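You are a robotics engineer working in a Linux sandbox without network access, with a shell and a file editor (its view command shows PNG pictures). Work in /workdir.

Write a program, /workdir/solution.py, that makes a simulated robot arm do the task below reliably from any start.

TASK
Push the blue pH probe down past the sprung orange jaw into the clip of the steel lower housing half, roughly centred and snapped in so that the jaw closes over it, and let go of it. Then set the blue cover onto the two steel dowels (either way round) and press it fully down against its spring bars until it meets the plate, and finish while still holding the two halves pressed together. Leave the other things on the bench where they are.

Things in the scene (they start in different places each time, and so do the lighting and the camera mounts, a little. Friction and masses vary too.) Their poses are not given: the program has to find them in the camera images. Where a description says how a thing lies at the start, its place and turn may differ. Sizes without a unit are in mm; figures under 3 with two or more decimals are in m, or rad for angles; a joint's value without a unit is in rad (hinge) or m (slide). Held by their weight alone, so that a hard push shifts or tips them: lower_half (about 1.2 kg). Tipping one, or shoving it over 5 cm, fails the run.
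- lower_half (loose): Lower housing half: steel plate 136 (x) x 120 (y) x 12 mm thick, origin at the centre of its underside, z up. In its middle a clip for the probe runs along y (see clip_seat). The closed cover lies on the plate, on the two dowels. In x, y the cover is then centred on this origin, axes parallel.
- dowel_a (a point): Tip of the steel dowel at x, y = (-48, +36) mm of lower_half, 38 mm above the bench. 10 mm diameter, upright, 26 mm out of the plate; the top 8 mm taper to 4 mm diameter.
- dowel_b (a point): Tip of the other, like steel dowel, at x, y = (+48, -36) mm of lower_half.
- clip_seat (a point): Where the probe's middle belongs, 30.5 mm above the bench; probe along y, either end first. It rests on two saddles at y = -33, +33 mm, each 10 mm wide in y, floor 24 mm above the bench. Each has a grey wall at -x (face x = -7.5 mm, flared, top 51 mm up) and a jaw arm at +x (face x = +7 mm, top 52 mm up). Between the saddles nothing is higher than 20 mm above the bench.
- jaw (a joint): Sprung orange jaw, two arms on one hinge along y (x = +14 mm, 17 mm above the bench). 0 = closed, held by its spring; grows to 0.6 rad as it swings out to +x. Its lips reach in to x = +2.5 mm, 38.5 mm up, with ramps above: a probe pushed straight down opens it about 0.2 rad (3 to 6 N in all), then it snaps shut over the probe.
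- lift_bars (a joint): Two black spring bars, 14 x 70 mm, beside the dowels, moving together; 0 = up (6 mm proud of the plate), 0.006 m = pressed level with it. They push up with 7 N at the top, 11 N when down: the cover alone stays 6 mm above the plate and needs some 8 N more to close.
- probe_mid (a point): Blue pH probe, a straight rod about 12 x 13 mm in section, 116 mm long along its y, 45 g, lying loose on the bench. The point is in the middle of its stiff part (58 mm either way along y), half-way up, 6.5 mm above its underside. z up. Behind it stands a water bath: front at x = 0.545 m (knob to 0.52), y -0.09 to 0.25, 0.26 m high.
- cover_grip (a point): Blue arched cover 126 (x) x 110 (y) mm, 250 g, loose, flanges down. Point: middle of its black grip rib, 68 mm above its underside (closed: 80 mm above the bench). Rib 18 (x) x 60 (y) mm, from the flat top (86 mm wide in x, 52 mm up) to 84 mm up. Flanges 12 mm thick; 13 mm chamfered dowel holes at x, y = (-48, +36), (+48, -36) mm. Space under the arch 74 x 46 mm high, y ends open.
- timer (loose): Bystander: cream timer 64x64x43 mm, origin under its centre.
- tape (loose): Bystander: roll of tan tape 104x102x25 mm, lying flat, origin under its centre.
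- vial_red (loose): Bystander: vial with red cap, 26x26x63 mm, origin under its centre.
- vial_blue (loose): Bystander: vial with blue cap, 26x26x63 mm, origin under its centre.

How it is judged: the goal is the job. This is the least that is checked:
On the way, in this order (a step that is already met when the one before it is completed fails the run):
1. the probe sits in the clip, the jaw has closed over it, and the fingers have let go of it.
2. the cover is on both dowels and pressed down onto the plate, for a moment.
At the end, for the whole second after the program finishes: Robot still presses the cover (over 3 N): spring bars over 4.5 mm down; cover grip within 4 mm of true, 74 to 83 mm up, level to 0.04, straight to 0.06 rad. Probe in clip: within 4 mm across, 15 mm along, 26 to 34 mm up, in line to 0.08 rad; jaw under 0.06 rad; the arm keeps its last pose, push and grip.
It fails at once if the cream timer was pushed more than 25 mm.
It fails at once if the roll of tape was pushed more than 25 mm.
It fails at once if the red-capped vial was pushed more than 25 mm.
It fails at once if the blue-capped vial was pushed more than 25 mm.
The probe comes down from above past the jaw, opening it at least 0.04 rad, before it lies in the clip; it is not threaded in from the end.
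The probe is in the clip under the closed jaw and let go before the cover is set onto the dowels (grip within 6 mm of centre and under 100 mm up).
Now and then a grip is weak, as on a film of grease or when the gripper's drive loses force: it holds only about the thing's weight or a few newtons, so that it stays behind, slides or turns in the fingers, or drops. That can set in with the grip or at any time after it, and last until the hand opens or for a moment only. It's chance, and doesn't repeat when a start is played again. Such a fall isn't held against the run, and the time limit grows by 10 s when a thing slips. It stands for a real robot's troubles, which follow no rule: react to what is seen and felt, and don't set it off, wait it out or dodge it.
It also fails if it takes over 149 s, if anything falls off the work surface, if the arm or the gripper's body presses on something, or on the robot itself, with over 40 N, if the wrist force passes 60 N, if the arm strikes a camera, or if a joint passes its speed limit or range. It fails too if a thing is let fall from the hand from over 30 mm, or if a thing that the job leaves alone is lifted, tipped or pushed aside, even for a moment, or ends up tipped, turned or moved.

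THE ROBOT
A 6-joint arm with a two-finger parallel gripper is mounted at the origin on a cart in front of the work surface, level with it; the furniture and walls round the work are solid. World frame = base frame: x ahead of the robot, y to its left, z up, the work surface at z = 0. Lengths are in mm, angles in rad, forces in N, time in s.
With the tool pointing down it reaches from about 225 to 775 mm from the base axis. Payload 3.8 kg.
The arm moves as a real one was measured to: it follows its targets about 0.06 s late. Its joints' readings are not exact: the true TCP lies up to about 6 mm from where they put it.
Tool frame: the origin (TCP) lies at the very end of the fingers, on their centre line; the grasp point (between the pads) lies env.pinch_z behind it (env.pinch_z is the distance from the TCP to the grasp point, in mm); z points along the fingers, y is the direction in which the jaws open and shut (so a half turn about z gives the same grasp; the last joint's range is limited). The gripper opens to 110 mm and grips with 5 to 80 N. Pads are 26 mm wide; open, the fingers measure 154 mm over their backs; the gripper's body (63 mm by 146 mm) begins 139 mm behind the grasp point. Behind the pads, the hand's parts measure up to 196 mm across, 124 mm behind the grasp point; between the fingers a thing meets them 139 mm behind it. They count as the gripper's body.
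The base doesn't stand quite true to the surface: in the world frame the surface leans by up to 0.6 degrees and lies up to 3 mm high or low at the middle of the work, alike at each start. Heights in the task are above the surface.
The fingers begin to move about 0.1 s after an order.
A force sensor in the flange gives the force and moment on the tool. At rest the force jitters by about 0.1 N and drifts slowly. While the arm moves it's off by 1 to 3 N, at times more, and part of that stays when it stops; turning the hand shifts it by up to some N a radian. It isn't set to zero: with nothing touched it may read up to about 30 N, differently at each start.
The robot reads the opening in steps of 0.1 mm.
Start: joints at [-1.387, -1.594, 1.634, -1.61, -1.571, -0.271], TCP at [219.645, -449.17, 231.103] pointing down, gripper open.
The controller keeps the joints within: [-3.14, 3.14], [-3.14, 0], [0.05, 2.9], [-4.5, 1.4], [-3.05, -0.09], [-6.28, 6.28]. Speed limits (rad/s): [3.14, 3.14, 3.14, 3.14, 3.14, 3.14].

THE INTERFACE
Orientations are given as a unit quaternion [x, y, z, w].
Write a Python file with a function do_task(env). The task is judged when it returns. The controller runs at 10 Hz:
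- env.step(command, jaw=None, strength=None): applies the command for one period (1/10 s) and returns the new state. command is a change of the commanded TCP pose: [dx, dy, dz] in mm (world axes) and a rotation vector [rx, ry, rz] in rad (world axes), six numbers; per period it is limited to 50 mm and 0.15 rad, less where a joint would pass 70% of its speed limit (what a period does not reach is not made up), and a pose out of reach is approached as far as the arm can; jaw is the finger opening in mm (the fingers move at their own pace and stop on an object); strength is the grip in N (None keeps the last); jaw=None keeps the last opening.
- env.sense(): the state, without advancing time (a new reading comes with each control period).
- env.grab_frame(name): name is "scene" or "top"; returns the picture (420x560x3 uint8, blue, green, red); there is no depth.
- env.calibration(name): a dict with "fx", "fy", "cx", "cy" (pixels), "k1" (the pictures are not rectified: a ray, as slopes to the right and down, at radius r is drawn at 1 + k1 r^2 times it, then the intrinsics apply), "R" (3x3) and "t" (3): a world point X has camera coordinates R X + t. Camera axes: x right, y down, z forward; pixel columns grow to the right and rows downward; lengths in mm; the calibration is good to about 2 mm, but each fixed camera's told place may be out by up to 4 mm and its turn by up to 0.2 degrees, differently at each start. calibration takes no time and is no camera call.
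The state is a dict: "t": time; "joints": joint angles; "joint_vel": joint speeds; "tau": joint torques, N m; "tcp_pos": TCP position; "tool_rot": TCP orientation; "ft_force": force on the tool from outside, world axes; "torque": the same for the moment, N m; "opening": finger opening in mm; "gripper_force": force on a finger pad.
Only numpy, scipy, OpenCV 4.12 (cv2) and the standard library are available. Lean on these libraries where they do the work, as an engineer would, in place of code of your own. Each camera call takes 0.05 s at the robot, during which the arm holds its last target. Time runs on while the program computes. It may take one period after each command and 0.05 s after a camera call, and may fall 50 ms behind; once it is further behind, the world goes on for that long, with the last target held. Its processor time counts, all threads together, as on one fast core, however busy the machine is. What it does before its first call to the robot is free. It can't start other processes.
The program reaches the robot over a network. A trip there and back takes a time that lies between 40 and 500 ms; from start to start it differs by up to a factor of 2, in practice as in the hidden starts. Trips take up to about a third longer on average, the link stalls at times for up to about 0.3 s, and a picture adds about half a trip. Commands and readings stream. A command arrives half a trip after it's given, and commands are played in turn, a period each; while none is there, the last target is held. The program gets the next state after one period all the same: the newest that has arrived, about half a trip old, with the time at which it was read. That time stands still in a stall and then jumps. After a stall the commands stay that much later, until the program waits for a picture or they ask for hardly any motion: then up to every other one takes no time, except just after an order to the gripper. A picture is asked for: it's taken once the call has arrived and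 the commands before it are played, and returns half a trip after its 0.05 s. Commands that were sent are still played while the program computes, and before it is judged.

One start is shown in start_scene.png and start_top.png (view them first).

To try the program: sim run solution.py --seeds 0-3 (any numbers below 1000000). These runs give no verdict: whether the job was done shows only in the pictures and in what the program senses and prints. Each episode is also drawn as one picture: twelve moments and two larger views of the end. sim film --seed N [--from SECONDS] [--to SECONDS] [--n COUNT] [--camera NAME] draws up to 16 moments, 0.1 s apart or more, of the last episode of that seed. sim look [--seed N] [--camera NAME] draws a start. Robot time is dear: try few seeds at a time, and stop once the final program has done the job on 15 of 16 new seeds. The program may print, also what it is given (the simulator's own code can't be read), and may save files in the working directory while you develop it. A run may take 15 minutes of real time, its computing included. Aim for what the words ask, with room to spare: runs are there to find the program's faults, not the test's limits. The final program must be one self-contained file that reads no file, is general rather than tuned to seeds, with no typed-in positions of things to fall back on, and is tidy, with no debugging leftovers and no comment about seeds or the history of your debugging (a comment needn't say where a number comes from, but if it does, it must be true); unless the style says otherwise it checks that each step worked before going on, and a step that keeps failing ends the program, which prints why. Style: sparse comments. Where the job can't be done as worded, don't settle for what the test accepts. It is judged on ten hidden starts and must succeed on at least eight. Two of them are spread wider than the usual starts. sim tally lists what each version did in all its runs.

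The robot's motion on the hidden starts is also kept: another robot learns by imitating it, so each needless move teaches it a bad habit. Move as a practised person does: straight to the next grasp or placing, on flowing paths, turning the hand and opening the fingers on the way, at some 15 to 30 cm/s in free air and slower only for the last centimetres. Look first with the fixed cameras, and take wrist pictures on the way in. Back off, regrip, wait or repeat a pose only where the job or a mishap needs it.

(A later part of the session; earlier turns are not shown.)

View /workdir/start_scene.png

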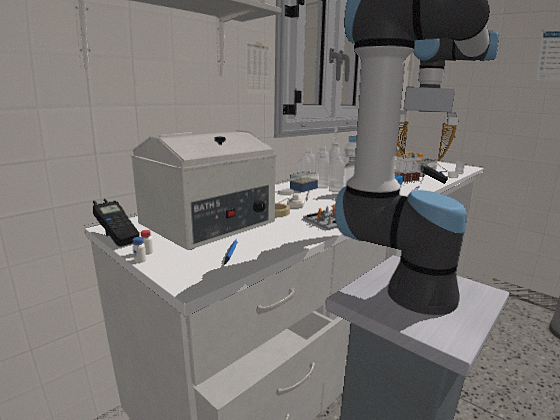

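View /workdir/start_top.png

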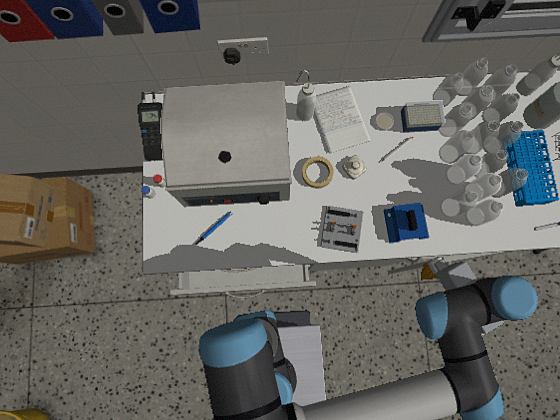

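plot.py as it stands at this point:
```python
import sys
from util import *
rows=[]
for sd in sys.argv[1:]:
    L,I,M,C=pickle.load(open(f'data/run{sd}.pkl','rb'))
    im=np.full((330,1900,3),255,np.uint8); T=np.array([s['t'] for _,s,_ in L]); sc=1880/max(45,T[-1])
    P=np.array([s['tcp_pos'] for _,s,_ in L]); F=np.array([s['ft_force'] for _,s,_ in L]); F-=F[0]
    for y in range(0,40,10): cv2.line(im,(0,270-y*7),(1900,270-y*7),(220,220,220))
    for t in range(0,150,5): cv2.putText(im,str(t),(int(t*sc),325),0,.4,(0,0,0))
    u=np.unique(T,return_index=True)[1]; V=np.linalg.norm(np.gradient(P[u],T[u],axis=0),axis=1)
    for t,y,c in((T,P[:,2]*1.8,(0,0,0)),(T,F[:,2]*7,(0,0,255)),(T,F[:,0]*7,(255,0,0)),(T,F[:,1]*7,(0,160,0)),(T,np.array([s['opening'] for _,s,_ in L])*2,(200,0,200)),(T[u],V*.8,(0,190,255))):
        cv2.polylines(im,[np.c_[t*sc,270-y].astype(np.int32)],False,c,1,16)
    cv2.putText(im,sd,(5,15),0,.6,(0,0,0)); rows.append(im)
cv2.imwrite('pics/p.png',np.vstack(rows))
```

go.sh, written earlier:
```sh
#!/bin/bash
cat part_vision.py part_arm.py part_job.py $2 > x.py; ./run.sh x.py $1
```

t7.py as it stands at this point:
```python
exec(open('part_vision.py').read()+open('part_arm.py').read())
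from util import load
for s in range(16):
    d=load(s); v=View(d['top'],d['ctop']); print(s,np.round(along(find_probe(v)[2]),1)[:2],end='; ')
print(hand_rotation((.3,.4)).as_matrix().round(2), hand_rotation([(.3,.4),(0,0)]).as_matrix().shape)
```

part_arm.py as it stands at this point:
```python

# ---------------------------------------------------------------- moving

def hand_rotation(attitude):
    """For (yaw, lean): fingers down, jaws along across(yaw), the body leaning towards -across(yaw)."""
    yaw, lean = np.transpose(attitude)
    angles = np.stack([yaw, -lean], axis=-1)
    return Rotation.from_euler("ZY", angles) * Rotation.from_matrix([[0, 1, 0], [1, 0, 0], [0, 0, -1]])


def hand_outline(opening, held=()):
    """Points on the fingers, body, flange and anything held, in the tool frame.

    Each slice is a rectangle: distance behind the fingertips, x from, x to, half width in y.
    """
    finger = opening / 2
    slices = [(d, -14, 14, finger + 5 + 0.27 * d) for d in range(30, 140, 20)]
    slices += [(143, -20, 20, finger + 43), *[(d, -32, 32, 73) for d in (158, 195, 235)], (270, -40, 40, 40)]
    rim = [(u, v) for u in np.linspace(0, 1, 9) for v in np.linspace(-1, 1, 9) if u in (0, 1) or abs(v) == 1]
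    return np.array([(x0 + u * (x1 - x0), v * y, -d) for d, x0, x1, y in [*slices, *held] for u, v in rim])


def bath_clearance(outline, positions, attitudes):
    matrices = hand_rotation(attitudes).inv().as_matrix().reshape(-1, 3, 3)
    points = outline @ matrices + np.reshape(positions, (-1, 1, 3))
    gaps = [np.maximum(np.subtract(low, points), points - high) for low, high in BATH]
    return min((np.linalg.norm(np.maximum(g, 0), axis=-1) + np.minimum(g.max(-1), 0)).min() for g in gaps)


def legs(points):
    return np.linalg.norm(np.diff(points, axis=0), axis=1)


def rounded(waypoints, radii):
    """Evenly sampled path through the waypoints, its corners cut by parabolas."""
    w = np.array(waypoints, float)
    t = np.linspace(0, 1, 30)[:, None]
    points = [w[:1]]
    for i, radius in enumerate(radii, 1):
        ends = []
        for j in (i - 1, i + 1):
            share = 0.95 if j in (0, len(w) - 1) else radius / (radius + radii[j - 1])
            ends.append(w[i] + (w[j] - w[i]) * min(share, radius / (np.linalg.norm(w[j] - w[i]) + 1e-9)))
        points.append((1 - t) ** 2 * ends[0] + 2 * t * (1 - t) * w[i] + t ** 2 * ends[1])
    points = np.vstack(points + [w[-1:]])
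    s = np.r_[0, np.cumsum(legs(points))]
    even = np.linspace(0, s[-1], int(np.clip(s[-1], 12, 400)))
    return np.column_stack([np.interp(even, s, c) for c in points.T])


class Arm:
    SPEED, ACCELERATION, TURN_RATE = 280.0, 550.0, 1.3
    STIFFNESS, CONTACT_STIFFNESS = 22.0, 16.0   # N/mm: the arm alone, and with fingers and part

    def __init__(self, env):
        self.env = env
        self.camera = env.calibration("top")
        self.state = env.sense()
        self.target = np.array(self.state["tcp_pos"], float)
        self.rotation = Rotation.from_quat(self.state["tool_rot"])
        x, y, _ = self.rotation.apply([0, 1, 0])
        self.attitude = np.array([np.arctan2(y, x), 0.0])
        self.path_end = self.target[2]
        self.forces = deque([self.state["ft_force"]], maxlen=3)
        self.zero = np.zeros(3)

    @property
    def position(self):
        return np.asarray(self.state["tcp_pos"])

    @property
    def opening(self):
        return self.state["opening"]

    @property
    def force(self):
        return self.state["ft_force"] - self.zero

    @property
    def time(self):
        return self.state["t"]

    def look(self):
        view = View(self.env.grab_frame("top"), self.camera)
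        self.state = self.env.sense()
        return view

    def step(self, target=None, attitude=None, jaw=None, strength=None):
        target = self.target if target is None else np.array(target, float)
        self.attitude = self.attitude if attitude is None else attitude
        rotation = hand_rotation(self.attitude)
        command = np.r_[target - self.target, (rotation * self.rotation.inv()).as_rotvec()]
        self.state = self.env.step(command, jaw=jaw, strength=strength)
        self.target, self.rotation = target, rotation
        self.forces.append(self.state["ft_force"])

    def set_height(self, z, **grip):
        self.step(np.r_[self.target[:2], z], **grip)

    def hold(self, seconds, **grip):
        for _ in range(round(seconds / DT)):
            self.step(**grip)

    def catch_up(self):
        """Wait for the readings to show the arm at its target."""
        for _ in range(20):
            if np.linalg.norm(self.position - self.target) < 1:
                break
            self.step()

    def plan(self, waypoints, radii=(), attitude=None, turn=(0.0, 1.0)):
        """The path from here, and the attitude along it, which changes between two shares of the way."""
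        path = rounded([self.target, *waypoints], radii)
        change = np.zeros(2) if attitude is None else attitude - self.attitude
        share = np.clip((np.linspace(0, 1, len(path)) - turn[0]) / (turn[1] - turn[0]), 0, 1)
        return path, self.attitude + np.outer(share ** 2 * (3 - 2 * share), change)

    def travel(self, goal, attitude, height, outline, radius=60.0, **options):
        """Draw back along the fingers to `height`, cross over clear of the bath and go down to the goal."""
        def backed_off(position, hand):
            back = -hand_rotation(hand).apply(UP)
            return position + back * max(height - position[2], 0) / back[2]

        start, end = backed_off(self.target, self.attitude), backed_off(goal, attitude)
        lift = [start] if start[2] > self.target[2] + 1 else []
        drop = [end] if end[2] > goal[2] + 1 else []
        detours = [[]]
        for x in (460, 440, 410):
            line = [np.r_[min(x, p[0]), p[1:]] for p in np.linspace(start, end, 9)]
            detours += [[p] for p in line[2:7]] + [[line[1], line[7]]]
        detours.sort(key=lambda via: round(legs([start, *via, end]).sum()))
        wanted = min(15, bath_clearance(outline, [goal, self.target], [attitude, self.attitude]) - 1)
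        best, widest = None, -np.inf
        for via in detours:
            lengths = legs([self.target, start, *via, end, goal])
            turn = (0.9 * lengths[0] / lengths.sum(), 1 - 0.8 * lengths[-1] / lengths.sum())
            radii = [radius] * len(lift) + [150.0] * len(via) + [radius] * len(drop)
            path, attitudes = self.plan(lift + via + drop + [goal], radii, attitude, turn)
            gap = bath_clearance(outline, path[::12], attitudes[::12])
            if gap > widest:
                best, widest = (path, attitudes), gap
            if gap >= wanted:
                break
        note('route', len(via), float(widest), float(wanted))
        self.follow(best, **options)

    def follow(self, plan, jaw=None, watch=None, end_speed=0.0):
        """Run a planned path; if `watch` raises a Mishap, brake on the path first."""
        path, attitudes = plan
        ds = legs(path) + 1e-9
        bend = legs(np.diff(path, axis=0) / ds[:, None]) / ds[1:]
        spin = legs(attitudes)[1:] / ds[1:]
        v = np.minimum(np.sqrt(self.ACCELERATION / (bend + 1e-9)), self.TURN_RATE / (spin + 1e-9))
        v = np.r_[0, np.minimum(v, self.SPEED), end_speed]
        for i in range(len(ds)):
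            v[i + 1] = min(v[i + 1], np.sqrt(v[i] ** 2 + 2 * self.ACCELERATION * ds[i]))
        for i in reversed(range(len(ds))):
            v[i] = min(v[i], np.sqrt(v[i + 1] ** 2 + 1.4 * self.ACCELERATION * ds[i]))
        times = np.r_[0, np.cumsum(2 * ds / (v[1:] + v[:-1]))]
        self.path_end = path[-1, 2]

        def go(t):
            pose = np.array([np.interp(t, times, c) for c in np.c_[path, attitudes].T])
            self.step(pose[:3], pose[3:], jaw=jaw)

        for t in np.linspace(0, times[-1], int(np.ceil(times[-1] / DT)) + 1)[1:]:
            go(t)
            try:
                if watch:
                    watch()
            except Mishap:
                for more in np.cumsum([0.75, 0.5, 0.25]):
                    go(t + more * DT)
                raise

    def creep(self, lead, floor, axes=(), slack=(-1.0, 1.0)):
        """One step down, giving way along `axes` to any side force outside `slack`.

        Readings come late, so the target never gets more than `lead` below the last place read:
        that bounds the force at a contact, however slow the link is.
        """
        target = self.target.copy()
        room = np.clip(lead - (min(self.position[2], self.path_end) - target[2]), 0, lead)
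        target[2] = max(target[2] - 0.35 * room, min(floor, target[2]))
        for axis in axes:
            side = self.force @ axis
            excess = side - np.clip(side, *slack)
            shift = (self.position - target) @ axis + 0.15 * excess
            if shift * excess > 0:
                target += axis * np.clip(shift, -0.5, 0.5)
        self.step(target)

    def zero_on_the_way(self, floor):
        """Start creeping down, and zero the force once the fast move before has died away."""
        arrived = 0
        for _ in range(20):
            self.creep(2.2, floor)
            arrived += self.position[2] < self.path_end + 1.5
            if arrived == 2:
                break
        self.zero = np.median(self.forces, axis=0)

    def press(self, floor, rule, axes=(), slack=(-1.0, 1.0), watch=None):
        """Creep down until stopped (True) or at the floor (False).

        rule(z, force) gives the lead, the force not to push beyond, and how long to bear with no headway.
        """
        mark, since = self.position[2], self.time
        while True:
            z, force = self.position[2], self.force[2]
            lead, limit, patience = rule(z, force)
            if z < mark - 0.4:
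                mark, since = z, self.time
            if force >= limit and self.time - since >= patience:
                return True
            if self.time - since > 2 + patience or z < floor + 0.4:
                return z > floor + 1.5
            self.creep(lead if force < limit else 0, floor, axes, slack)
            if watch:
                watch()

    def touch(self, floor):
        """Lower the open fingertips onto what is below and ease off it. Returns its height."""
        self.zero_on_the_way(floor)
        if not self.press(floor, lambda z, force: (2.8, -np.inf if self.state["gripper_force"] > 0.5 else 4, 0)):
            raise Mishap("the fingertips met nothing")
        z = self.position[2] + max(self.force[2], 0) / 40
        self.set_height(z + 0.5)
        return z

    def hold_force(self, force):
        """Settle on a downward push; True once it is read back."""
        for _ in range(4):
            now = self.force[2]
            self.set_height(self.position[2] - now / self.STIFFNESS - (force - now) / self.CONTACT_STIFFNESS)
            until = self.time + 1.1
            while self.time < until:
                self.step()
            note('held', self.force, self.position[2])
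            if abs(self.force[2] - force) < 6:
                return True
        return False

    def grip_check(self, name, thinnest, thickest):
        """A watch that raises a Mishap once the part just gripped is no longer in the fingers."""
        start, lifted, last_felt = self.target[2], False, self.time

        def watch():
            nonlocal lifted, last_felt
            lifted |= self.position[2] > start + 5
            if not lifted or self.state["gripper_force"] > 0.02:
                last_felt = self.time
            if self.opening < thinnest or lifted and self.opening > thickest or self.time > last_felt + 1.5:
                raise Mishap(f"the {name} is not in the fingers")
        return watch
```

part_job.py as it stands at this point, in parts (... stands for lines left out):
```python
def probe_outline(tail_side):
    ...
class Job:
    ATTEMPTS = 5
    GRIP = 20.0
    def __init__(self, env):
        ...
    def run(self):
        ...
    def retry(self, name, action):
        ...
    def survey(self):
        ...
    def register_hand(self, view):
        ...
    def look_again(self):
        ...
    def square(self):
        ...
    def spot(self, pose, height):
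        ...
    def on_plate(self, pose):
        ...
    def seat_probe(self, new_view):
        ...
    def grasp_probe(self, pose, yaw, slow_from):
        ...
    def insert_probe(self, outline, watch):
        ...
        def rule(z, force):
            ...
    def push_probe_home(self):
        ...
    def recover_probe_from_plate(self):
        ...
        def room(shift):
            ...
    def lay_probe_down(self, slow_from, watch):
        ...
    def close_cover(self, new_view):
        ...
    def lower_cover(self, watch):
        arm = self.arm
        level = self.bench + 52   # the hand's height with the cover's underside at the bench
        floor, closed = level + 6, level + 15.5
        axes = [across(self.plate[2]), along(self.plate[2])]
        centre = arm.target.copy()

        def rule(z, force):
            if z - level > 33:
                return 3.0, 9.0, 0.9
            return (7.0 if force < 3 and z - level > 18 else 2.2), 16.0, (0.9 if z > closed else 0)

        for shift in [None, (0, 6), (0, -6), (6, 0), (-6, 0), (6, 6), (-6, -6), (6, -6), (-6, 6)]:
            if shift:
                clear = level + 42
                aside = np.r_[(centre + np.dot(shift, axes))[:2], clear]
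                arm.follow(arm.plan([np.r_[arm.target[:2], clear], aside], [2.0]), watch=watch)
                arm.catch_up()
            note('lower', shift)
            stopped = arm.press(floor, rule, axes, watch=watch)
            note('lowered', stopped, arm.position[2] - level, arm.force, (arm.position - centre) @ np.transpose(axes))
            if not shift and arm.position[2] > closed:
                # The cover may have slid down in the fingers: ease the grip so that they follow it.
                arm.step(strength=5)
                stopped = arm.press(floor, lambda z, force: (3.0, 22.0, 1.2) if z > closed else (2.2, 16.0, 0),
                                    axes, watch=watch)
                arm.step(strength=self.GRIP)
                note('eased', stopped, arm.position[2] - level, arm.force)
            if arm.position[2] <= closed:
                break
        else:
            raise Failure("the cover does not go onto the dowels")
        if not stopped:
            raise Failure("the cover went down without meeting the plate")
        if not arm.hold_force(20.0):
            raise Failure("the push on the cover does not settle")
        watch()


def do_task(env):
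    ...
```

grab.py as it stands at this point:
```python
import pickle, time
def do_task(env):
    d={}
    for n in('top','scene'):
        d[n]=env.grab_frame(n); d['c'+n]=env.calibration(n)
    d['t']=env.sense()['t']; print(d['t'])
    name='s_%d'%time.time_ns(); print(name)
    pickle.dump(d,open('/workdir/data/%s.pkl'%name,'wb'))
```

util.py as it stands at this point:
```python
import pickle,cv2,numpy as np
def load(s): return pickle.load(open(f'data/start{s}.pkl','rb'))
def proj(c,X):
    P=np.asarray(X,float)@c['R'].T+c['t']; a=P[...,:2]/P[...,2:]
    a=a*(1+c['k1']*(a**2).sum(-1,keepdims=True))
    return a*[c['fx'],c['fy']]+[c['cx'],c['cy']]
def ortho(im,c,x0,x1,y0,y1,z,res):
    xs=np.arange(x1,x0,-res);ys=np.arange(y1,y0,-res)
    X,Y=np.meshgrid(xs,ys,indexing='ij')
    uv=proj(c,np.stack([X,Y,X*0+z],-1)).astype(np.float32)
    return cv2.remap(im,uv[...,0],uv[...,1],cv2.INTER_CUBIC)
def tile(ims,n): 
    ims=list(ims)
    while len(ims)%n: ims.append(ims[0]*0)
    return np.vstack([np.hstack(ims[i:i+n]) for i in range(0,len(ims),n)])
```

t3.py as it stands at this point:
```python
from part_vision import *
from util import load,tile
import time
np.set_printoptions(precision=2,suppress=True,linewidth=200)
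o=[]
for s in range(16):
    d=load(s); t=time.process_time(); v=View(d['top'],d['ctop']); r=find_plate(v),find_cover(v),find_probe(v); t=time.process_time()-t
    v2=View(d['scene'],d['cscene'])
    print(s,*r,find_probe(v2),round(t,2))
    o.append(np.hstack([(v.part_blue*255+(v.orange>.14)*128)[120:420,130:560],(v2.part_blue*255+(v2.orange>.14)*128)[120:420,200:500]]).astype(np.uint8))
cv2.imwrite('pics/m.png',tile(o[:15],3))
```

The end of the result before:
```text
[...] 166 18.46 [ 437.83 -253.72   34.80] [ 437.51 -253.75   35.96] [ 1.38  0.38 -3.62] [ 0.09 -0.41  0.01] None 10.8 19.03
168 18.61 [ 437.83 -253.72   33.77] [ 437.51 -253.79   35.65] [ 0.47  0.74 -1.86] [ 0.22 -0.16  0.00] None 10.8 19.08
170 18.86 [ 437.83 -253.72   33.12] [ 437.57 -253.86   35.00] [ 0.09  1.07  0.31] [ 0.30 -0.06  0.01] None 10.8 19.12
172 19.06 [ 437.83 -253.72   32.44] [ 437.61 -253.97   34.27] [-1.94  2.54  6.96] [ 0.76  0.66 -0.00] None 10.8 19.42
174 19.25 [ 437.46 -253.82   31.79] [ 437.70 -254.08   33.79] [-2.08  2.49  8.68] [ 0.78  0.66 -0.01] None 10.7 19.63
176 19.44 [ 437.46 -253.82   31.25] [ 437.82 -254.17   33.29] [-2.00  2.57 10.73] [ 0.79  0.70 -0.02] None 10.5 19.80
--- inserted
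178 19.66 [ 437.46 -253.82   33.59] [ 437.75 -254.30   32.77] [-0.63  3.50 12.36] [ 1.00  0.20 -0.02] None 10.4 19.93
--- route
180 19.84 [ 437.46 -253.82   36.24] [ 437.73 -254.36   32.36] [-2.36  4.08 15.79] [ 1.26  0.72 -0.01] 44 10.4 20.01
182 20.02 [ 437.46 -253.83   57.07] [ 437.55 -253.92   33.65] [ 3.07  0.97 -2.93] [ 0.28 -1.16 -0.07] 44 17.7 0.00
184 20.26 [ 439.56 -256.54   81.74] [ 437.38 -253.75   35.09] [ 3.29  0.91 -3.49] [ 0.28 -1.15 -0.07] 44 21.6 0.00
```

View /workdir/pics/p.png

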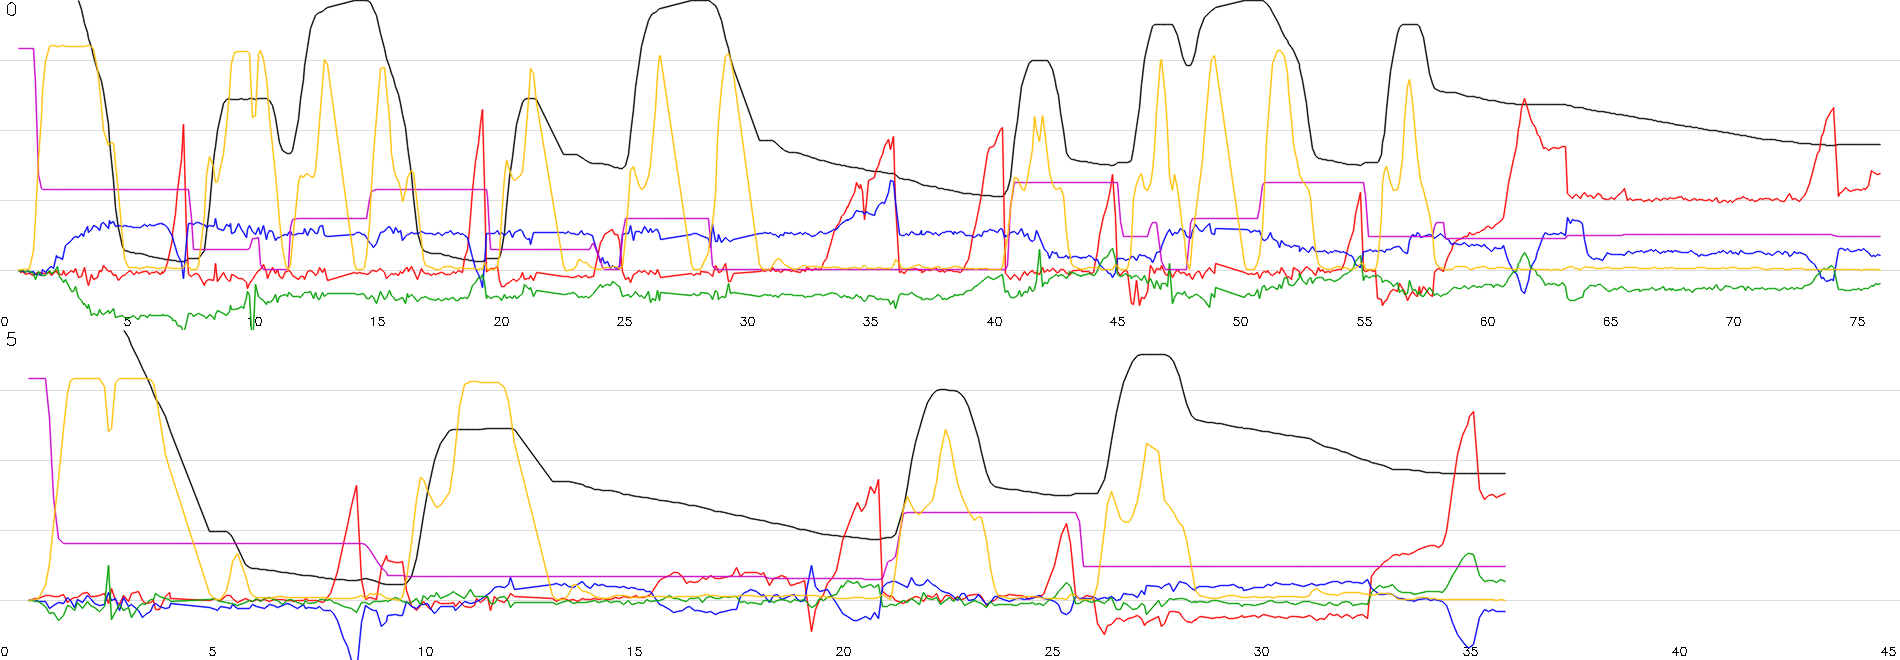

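```bash
cd /workdir; python3 - <<'E'
s=open('part_arm.py').read()
a=s.index("        for _ in range(4):\n            now"); b=s.index("            until = self.time + 1.1")
s=s[:a]+'''        height = self.position[2] - self.force[2] / self.STIFFNESS
        for _ in range(5):
            height -= (force - self.force[2]) / self.CONTACT_STIFFNESS
            self.set_height(height)
'''+s[b:]
s=s.replace("abs(self.force[2] - force) < 6","abs(self.force[2] - force) < 6")
open('part_arm.py','w').write(s)
E
sed -i 's/hold_force(20.0)/hold_force(21.0)/' part_job.py
(cat inj.py; cat <<'E'
_reg=Job.register_hand
def reg(self,v):
    _reg(self,v)
    if self.arm.target[2]<100: self.offset+=7*across(self.plate[2])
Job.register_hand=reg
_tr=Arm.travel
def tr(self,goal,att,h,o,**k):
    if k.get('radius')==45: goal=goal+np.array([1,8,0])
    _tr(self,goal,att,h,o,**k)
Arm.travel=tr
E
) > f2.py; ./go.sh 1 f2.py | grep -v route
(cat inj.py; cat <<'E'
FAULTS+=[(lambda a,j:probe(a) and a.target[2]>70 and dist(a,j)<75,16,3),(lambda a,j:probe(a) and a.target[2]<52 and dist(a,j)<12,12.6,60),
 (lambda a,j:cover(a) and a.target[2]>125 and dist(a,j)<110,24,4)]
E
) > f3.py; ./go.sh 4 f3.py | grep -v route
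(cat inj.py; cat <<'E'
_fp=find_probe
def find_probe(v,z=6.5):
    p=_fp(v,z); return p+[0,0,np.pi]
E
) > f4.py; ./go.sh 13 f4.py; python3 plot.py 1 4 13
```

View /workdir/pics/p.png

```text
seed 1: ran (55.78 s, 0.07 s of it while the program computed)
  peaks (forces smoothed over 0.04 s; joint_speed as a share of its limit): {'wrist_N': 30.23, 'joint_speed': 0.52}
  printed:
    [0 0.7] [ 434.04 -225.23    0.31] [ 584.9  -356.77    0.84] [457.77 206.83  -0.71]
    [0 0.7] offset True [ 4.35 -5.03  0.  ] [0. 0. 0.]
    [0 0.7] tail 1.0 99.16 99.16
    [0 0.7] lean 0.03 66.05
    [35 5.0] offset True [3.1  0.14 0.  ] [-0.01 -0.   -0.02]
    [40 5.6] touch
    [66 8.2] bench 5.26
    [101 12.7] offset True [ 4.87 -2.39  0.  ] [-0.03  0.03 -0.05]
    [103 12.9] insert 0.5
    [135 16.1] inserted True 50.69 52.47 [-3.88  3.9  25.76] 1.18
    [146 17.2] insert -7
    [230 25.6] inserted True 24.26 48.71 [-2.86  2.83 13.9 ] -6.17
    [258 28.4] touch
    [278 30.4] cover underside 0.52
    [314 33.9] lower None
    [340 36.6] lowered True 37.89 [-3.28  3.55 24.74] [ 0.53 -0.69]
    [372 39.7] eased True 36.52 [-3.75  4.87 31.96]
    [383 40.9] lower (0, 6)
    [416 44.2] lowered True 36.84 [-2.94  4.05 25.53] [0.62 5.27]
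    [428 45.4] lower (0, -6)
    [501 52.7] lowered True 11.67 [-3.08  3.4  16.67] [-1.36 -6.87]
    [513 53.9] held [-2.54  2.58 18.68] 69.4
    The probe is in its clip and the cover is held closed.
    LOG r_1799215074453902537
seed 1 drawn, picture: /workdir/pics/film_32_1.png
1 run
seed 4: ran (100.58 s, 0.24 s of it while the program computed)
  peaks (forces smoothed over 0.04 s; joint_speed as a share of its limit): {'wrist_N': 28.3, 'joint_speed': 0.47}
  printed:
    [0 0.6] [ 473.74 -278.48   -0.3 ] [ 455.39 -450.24    0.3 ] [454.55  20.01   2.58]
    [0 0.6] offset True [ 6.62 -3.84  0.  ] [-0.01 -0.    0.  ]
    [0 0.6] tail -1.0 142.83 110.83
    [0 0.6] lean 0.06 42.78
    [30 4.5] offset True [5.57 0.99 0.  ] [-0.  0.  0.]
    [35 5.0] touch
    [59 7.4] bench 5.25
    [88 10.3] INJECT [ 466.98 -218.63   95.  ]
    [96 11.8] offset True [7.74 0.05 0.  ] [-0.02  0.01 -0.04]
    Trouble seating the probe: the probe is not in the fingers.
    [120 15.0] probe again [ 456.36 -247.41    2.9 ] [-25.74  24.63   0.06]
    [137 16.7] touch
    [263 29.4] bench 24.13
    Trouble seating the probe: the probe had fallen across the plate.
    [388 42.7] probe again [424.64  52.21   3.12] [-144.04  301.73    0.27]
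    [388 42.7] tail -1.0 138.81 106.82
    [411 45.0] touch
    [436 47.6] bench 5.29
    [469 51.7] offset True [7.64 0.19 0.  ] [-0.04  0.04 -0.05]
    [471 51.8] insert 0.5
    [494 54.2] INJECT [ 481.84 -278.47   51.94]
    [563 61.1] inserted True 21.45 48.24 [-3.41  2.45 13.12] 0.45
    [590 63.8] touch
    [601 64.8] cover underside 2.81
    [617 66.5] INJECT [ 469.98 -384.57  135.69]
    [635 68.3] lower None
    Trouble closing the cover: the cover is not in the fingers.
    [657 71.3] cover again [ 459.9  -378.47    2.85] [ 15.93 -99.48   0.  ]
    [678 73.5] touch
    [753 81.0] cover underside 23.24
    [782 83.9] lower None
    [820 87.7] lowered True 33.38 [0.42 1.9  9.35] [2.3  3.98]
    [905 96.2] eased True 11.66 [-4.14  0.93 17.31]
    [917 97.4] held [-2.03 -0.23 12.68] 69.1
    [931 98.7] held [-4.43  1.36 19.43] 68.94
    The probe is in its clip and the cover is held closed.
    LOG r_1799215164700555434
seed 4 drawn, picture: /workdir/pics/film_33_4.png
1 run
seed 13: ran (41.69 s, 0.06 s of it while the program computed)
  peaks (forces smoothed over 0.04 s; joint_speed as a share of its limit): {'wrist_N': 26.44, 'joint_speed': 0.32}
  printed:
    [0 0.7] [ 541.82 -169.14   -0.17] [ 418.28 -386.78    1.67] [422.61 313.37   5.55]
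    [0 0.7] offset True [ 2.51 -0.53  0.  ] [0. 0. 0.]
    [0 0.7] tail -1.0 -11.51 19.52
    [0 0.7] route 0 52.62 15.0
    [39 4.6] touch
    [64 7.1] bench 5.69
    [69 7.6] route 2 10.46 15.0
    [110 12.7] offset True [1.05 2.44 0.  ] [-0.03  0.01 -0.04]
    [112 12.9] insert 0.5
    [207 22.4] inserted True 23.31 50.02 [-3.36  2.27 16.71] 2.13
    [210 22.7] route 0 44.33 15.0
    [238 25.6] touch
    [257 27.4] cover underside 1.91
    [262 28.0] route 0 21.2 15.0
    [296 31.4] lower None
    [368 38.6] lowered True 11.85 [-5.26  2.54 19.19] [ 0.91 -0.03]
    [381 39.8] held [-1.97  1.11 16.06] 69.85
    The probe is in its clip and the cover is held closed.
    LOG r_1799215202710730464
seed 13 drawn, picture: /workdir/pics/film_34_13.png
1 run
```

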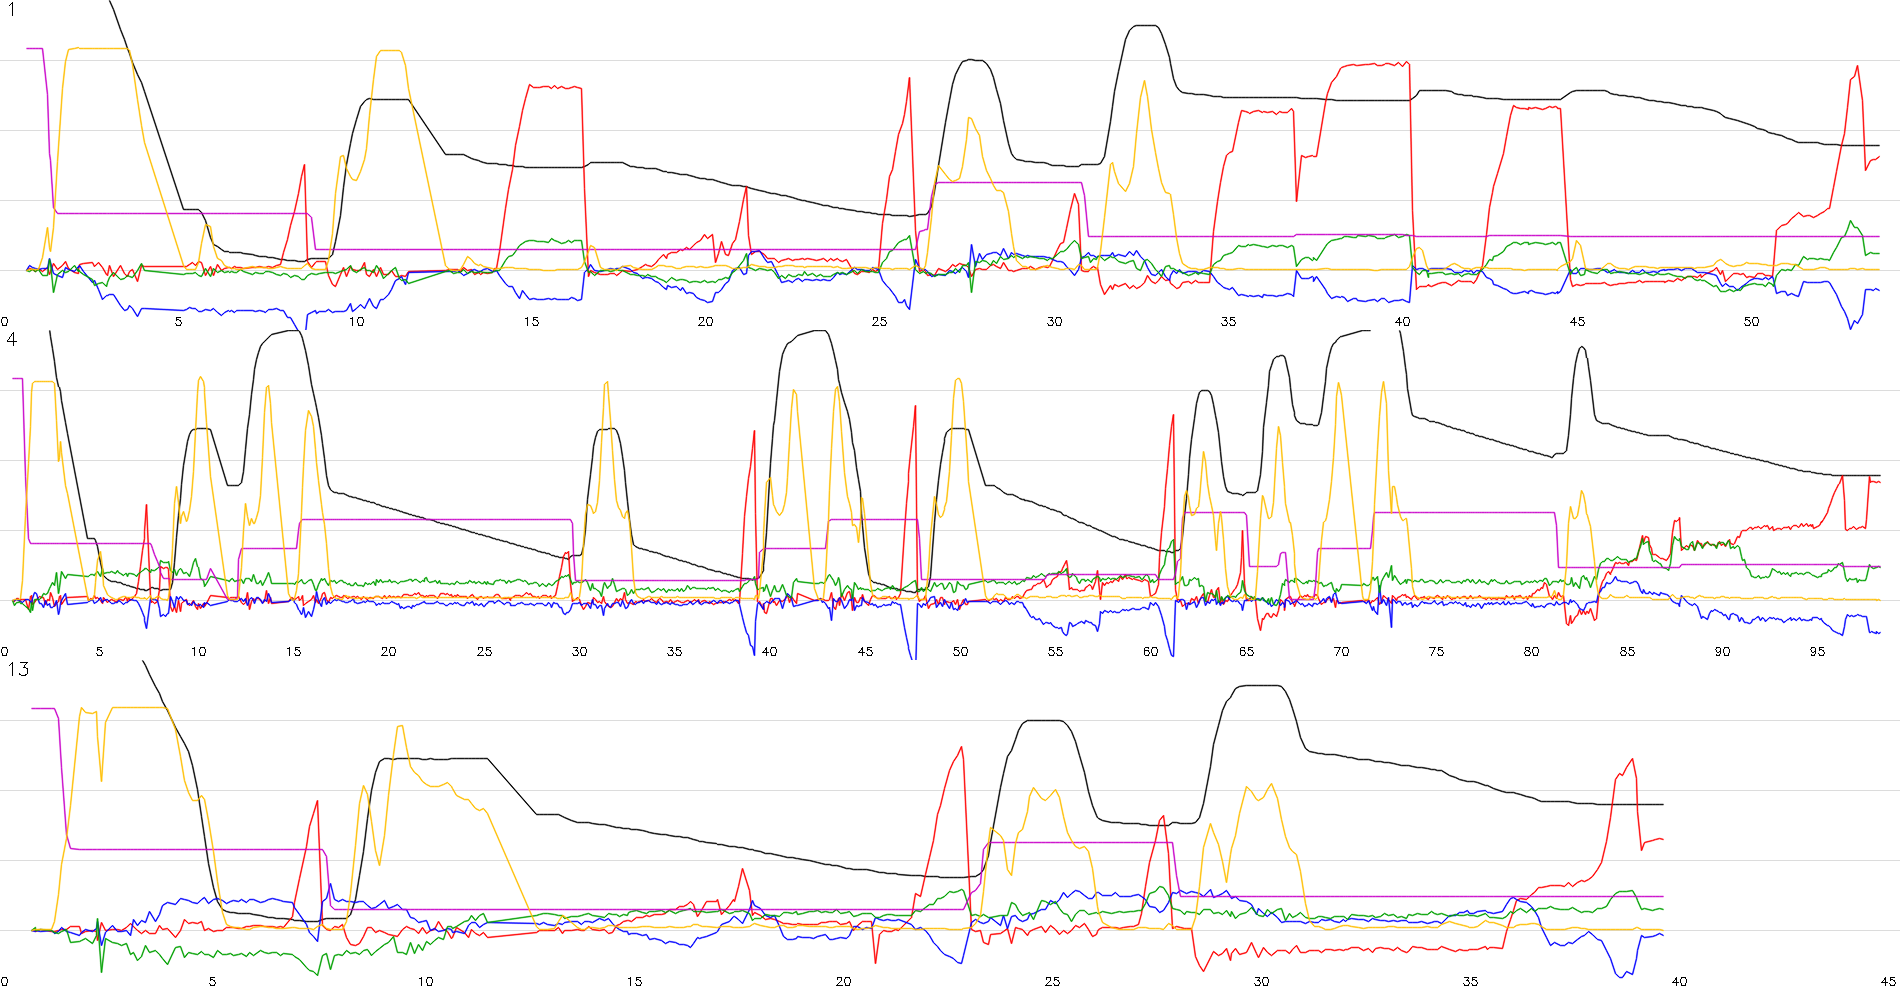

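```bash
cd /workdir; cat > grab.py <<'E'
import pickle, time
def do_task(env):
    d={'top':env.grab_frame('top'),'ctop':env.calibration('top')}
    name='s_%d'%time.time_ns(); print(0);print(name)
    pickle.dump(d,open('/workdir/data/%s.pkl'%name,'wb'))
E
sim run grab.py --seeds 100-139 > grab.log; cat > t8.py <<'E'
import re,os
t=open('grab.log').read()
for s,tt,n in re.findall(r'seed (\d+):.*?printed:\s+(\S+)\s+(s_\d+)',t,re.S):
    if os.path.exists(f'data/{n}.pkl'): os.rename(f'data/{n}.pkl',f'data/start{s}.pkl')
exec(open('part_vision.py').read()+open('part_arm.py').read())
from util import load,ortho,tile
np.set_printoptions(precision=2,suppress=True,linewidth=200)
o=[]
for s in range(100,140):
    d=load(s); v=View(d['top'],d['ctop']); pl,co,pr=find_plate(v),find_cover(v),find_probe(v); P=np.array([219.6,-449.2,231.1]); h=find_hand(v,P,hand_rotation((.45,0)))
    print(s,pl,co,pr,None if h is None else h-P[:2])
    im=cv2.resize(d['top'][140:290,130:490],None,fx=1.5,fy=1.5)
    for p,pts in((pl,[[-48,36,38],[48,-36,38],[68,0,12]]),(co,box(-43,43,-55,55,52,52)),(pr,[[0,-58,6],[0,0,6],[0,92,6]])):
        if p is not None:
            for u in v.project(place(pts,p)): cv2.circle(im,tuple(((u-[130,140]+.5)*1.5).astype(int)),2,(0,255,0),-1)
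    cv2.putText(im,str(s),(5,20),0,.6,(0,0,255),2); o.append(im)
cv2.imwrite('pics/m.png',tile(o,4))
E
python3 t8.py
```

View /workdir/pics/m.png

View /workdir/pics/film_33_4.png

```text
100 [ 497.   -184.67   -0.32] [ 509.75 -442.23    0.41] [450.41 176.64   2.02] [-3.5  -4.55]
101 [ 434.72 -243.05    0.06] [ 433.98 -476.31   -0.  ] [524.18 291.82  -0.32] [-2.14  1.68]
102 [ 435.92 -255.69   -0.15] [ 510.89 -447.69    0.67] [393.99 183.92   0.3 ] [1.33 1.46]
103 [ 465.46 -157.37    0.25] [ 531.55 -461.44    0.74] [423.2  -20.66  -0.58] [-2.47  8.3 ]
104 [ 464.31 -229.72   -0.26] [ 466.63 -467.38    2.42] [416.61 217.24   5.33] [-4.82  1.29]
105 [ 502.84 -276.47    0.  ] [ 499.21 -473.85    1.37] [430.64  92.2    0.14] [-1.42  6.79]
106 [ 452.54 -173.42   -0.02] [ 486.68 -461.73    0.15] [459.04 130.11  -0.01] [-5.25 -1.29]
107 [ 499.81 -286.54    0.16] [ 447.88 -486.67    2.23] [431.48 -17.61   3.53] [-2.12 -0.46]
108 [ 444.11 -260.22   -0.1 ] [ 500.89 -478.94    1.93] [431.18  29.85   4.24] [-1.39 -2.22]
109 [ 451.48 -148.87   -0.11] [ 494.12 -353.44    2.82] [444.54 130.86   0.68] [-4.32 -3.92]
110 [ 454.24 -162.3     0.  ] [ 516.55 -331.6     2.66] [433.48 328.64   2.21] [-7.6  -0.06]
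111 [ 477.87 -288.08    0.11] [ 525.94 -447.94    1.95] [445.28 127.86   1.57] [-2.9  -0.85]
112 [ 448.43 -185.32   -0.34] [ 489.93 -370.79    2.62] [532.25 267.97  -0.33] [-2.96  3.58]
113 [ 502.73 -253.85    0.07] [ 456.69 -443.95    0.55] [466.12 197.58   1.32] [0.59 3.19]
114 [ 440.76 -224.71    0.14] [ 495.86 -378.57   -0.  ] [427.28  66.73   4.66] [-7.86 -2.09]
115 [ 444.13 -224.25    0.22] [ 521.58 -463.98    1.5 ] [442.97 -33.92   1.61] [-5.58  0.46]
116 [456.26 -96.59   0.31] [ 434.69 -333.38    1.46] [492.7  223.45   3.01] [-3.98  3.25]
117 [ 465.37 -208.01   -0.1 ] [ 436.06 -436.9     2.21] [461.05  38.23   3.31] [-4.71  1.54]
118 [ 436.85 -259.71   -0.2 ] [ 497.12 -447.13    0.23] [420.52 -67.16  -0.31] [-5.    1.28]
119 [ 484.29 -178.54   -0.26] [ 451.79 -385.97    0.04] [443.    42.34   4.98] [-2.14  3.16]
120 [ 452.88 -309.55    0.11] [ 476.19 -492.67    2.9 ] [470.16 271.84   3.05] [-3.47 -2.34]
121 [ 468.89 -276.15    0.06] [ 549.02 -467.61    2.23] [396.32 161.95   3.11] [-6.07 -2.2 ]
122 [ 470.07 -184.33   -0.2 ] [ 453.21 -344.19    0.01] [454.55  29.48   1.96] [-5.36 -1.8 ]
123 [ 473.27 -194.24   -0.22] [ 556.15 -426.24    2.5 ] [488.04 183.76   0.47] [0.29 3.45]
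124 [ 444.16 -260.6     0.17] [ 503.13 -432.08    0.42] [444.01 261.13   3.07] [1.43 1.14]
125 [ 488.37 -326.32   -0.22] [ 486.38 -485.66   -0.06] [484.82 233.11   3.63] [-5.03 -3.14]
126 [ 422.61 -176.66    0.33] [ 478.33 -408.94    0.82] [450.31  69.73   3.01] [-0.14 -1.15]
127 [ 453.52 -178.73    0.28] [ 481.02 -361.15    2.99] [447.11 268.25   0.57] [-3.8   1.11]
128 [ 498.52 -301.77   -0.07] [ 431.39 -452.25    0.06] [430.06  92.77   1.05] [-2.83 -1.11]
129 [ 475.07 -307.45    0.27] [ 459.6  -493.81    0.29] [459.01 314.86   1.14] [-3.02 -1.56]
130 [ 465.3  -245.43   -0.07] [ 450.81 -433.23    1.39] [433.77 185.07   5.45] [-0.49  3.66]
131 [ 480.54 -280.18   -0.24] [ 506.57 -470.96    1.45] [454.84 235.     1.61] [-1.52 -0.88]
132 [ 495.15 -291.67    0.27] [ 523.8  -456.31    1.66] [437.52  74.73   3.11] [-0.18 -2.6 ]
133 [ 463.92 -140.88    0.05] [ 504.01 -399.5     0.94] [468.63 118.87   4.77] [-0.64  2.15]
134 [ 471.01 -183.37    0.2 ] [ 510.24 -345.82    0.64] [497.64 141.87   3.08] [-2.14 -4.06]
135 [ 482.89 -192.16    0.34] [ 495.47 -390.36    2.08] [440.61 -30.06   2.84] [-3.27 -2.71]
136 [ 441.74 -199.82   -0.09] [ 568.22 -305.82    1.07] [454.68 161.47   4.74] [-0.28  3.84]
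137 [ 490.44 -198.53    0.09] [ 407.16 -432.74    1.58] [493.33 229.35   2.6 ] [-7.11  2.56]
138 [ 509.56 -265.07    0.31] [ 528.64 -489.91    2.56] [520.07 240.12   5.3 ] [-2.18 -4.13]
139 [ 444.29 -296.53   -0.3 ] [ 561.09 -442.01    1.31] [467.27  55.73   1.71] [-0.66 -1.6 ]
```

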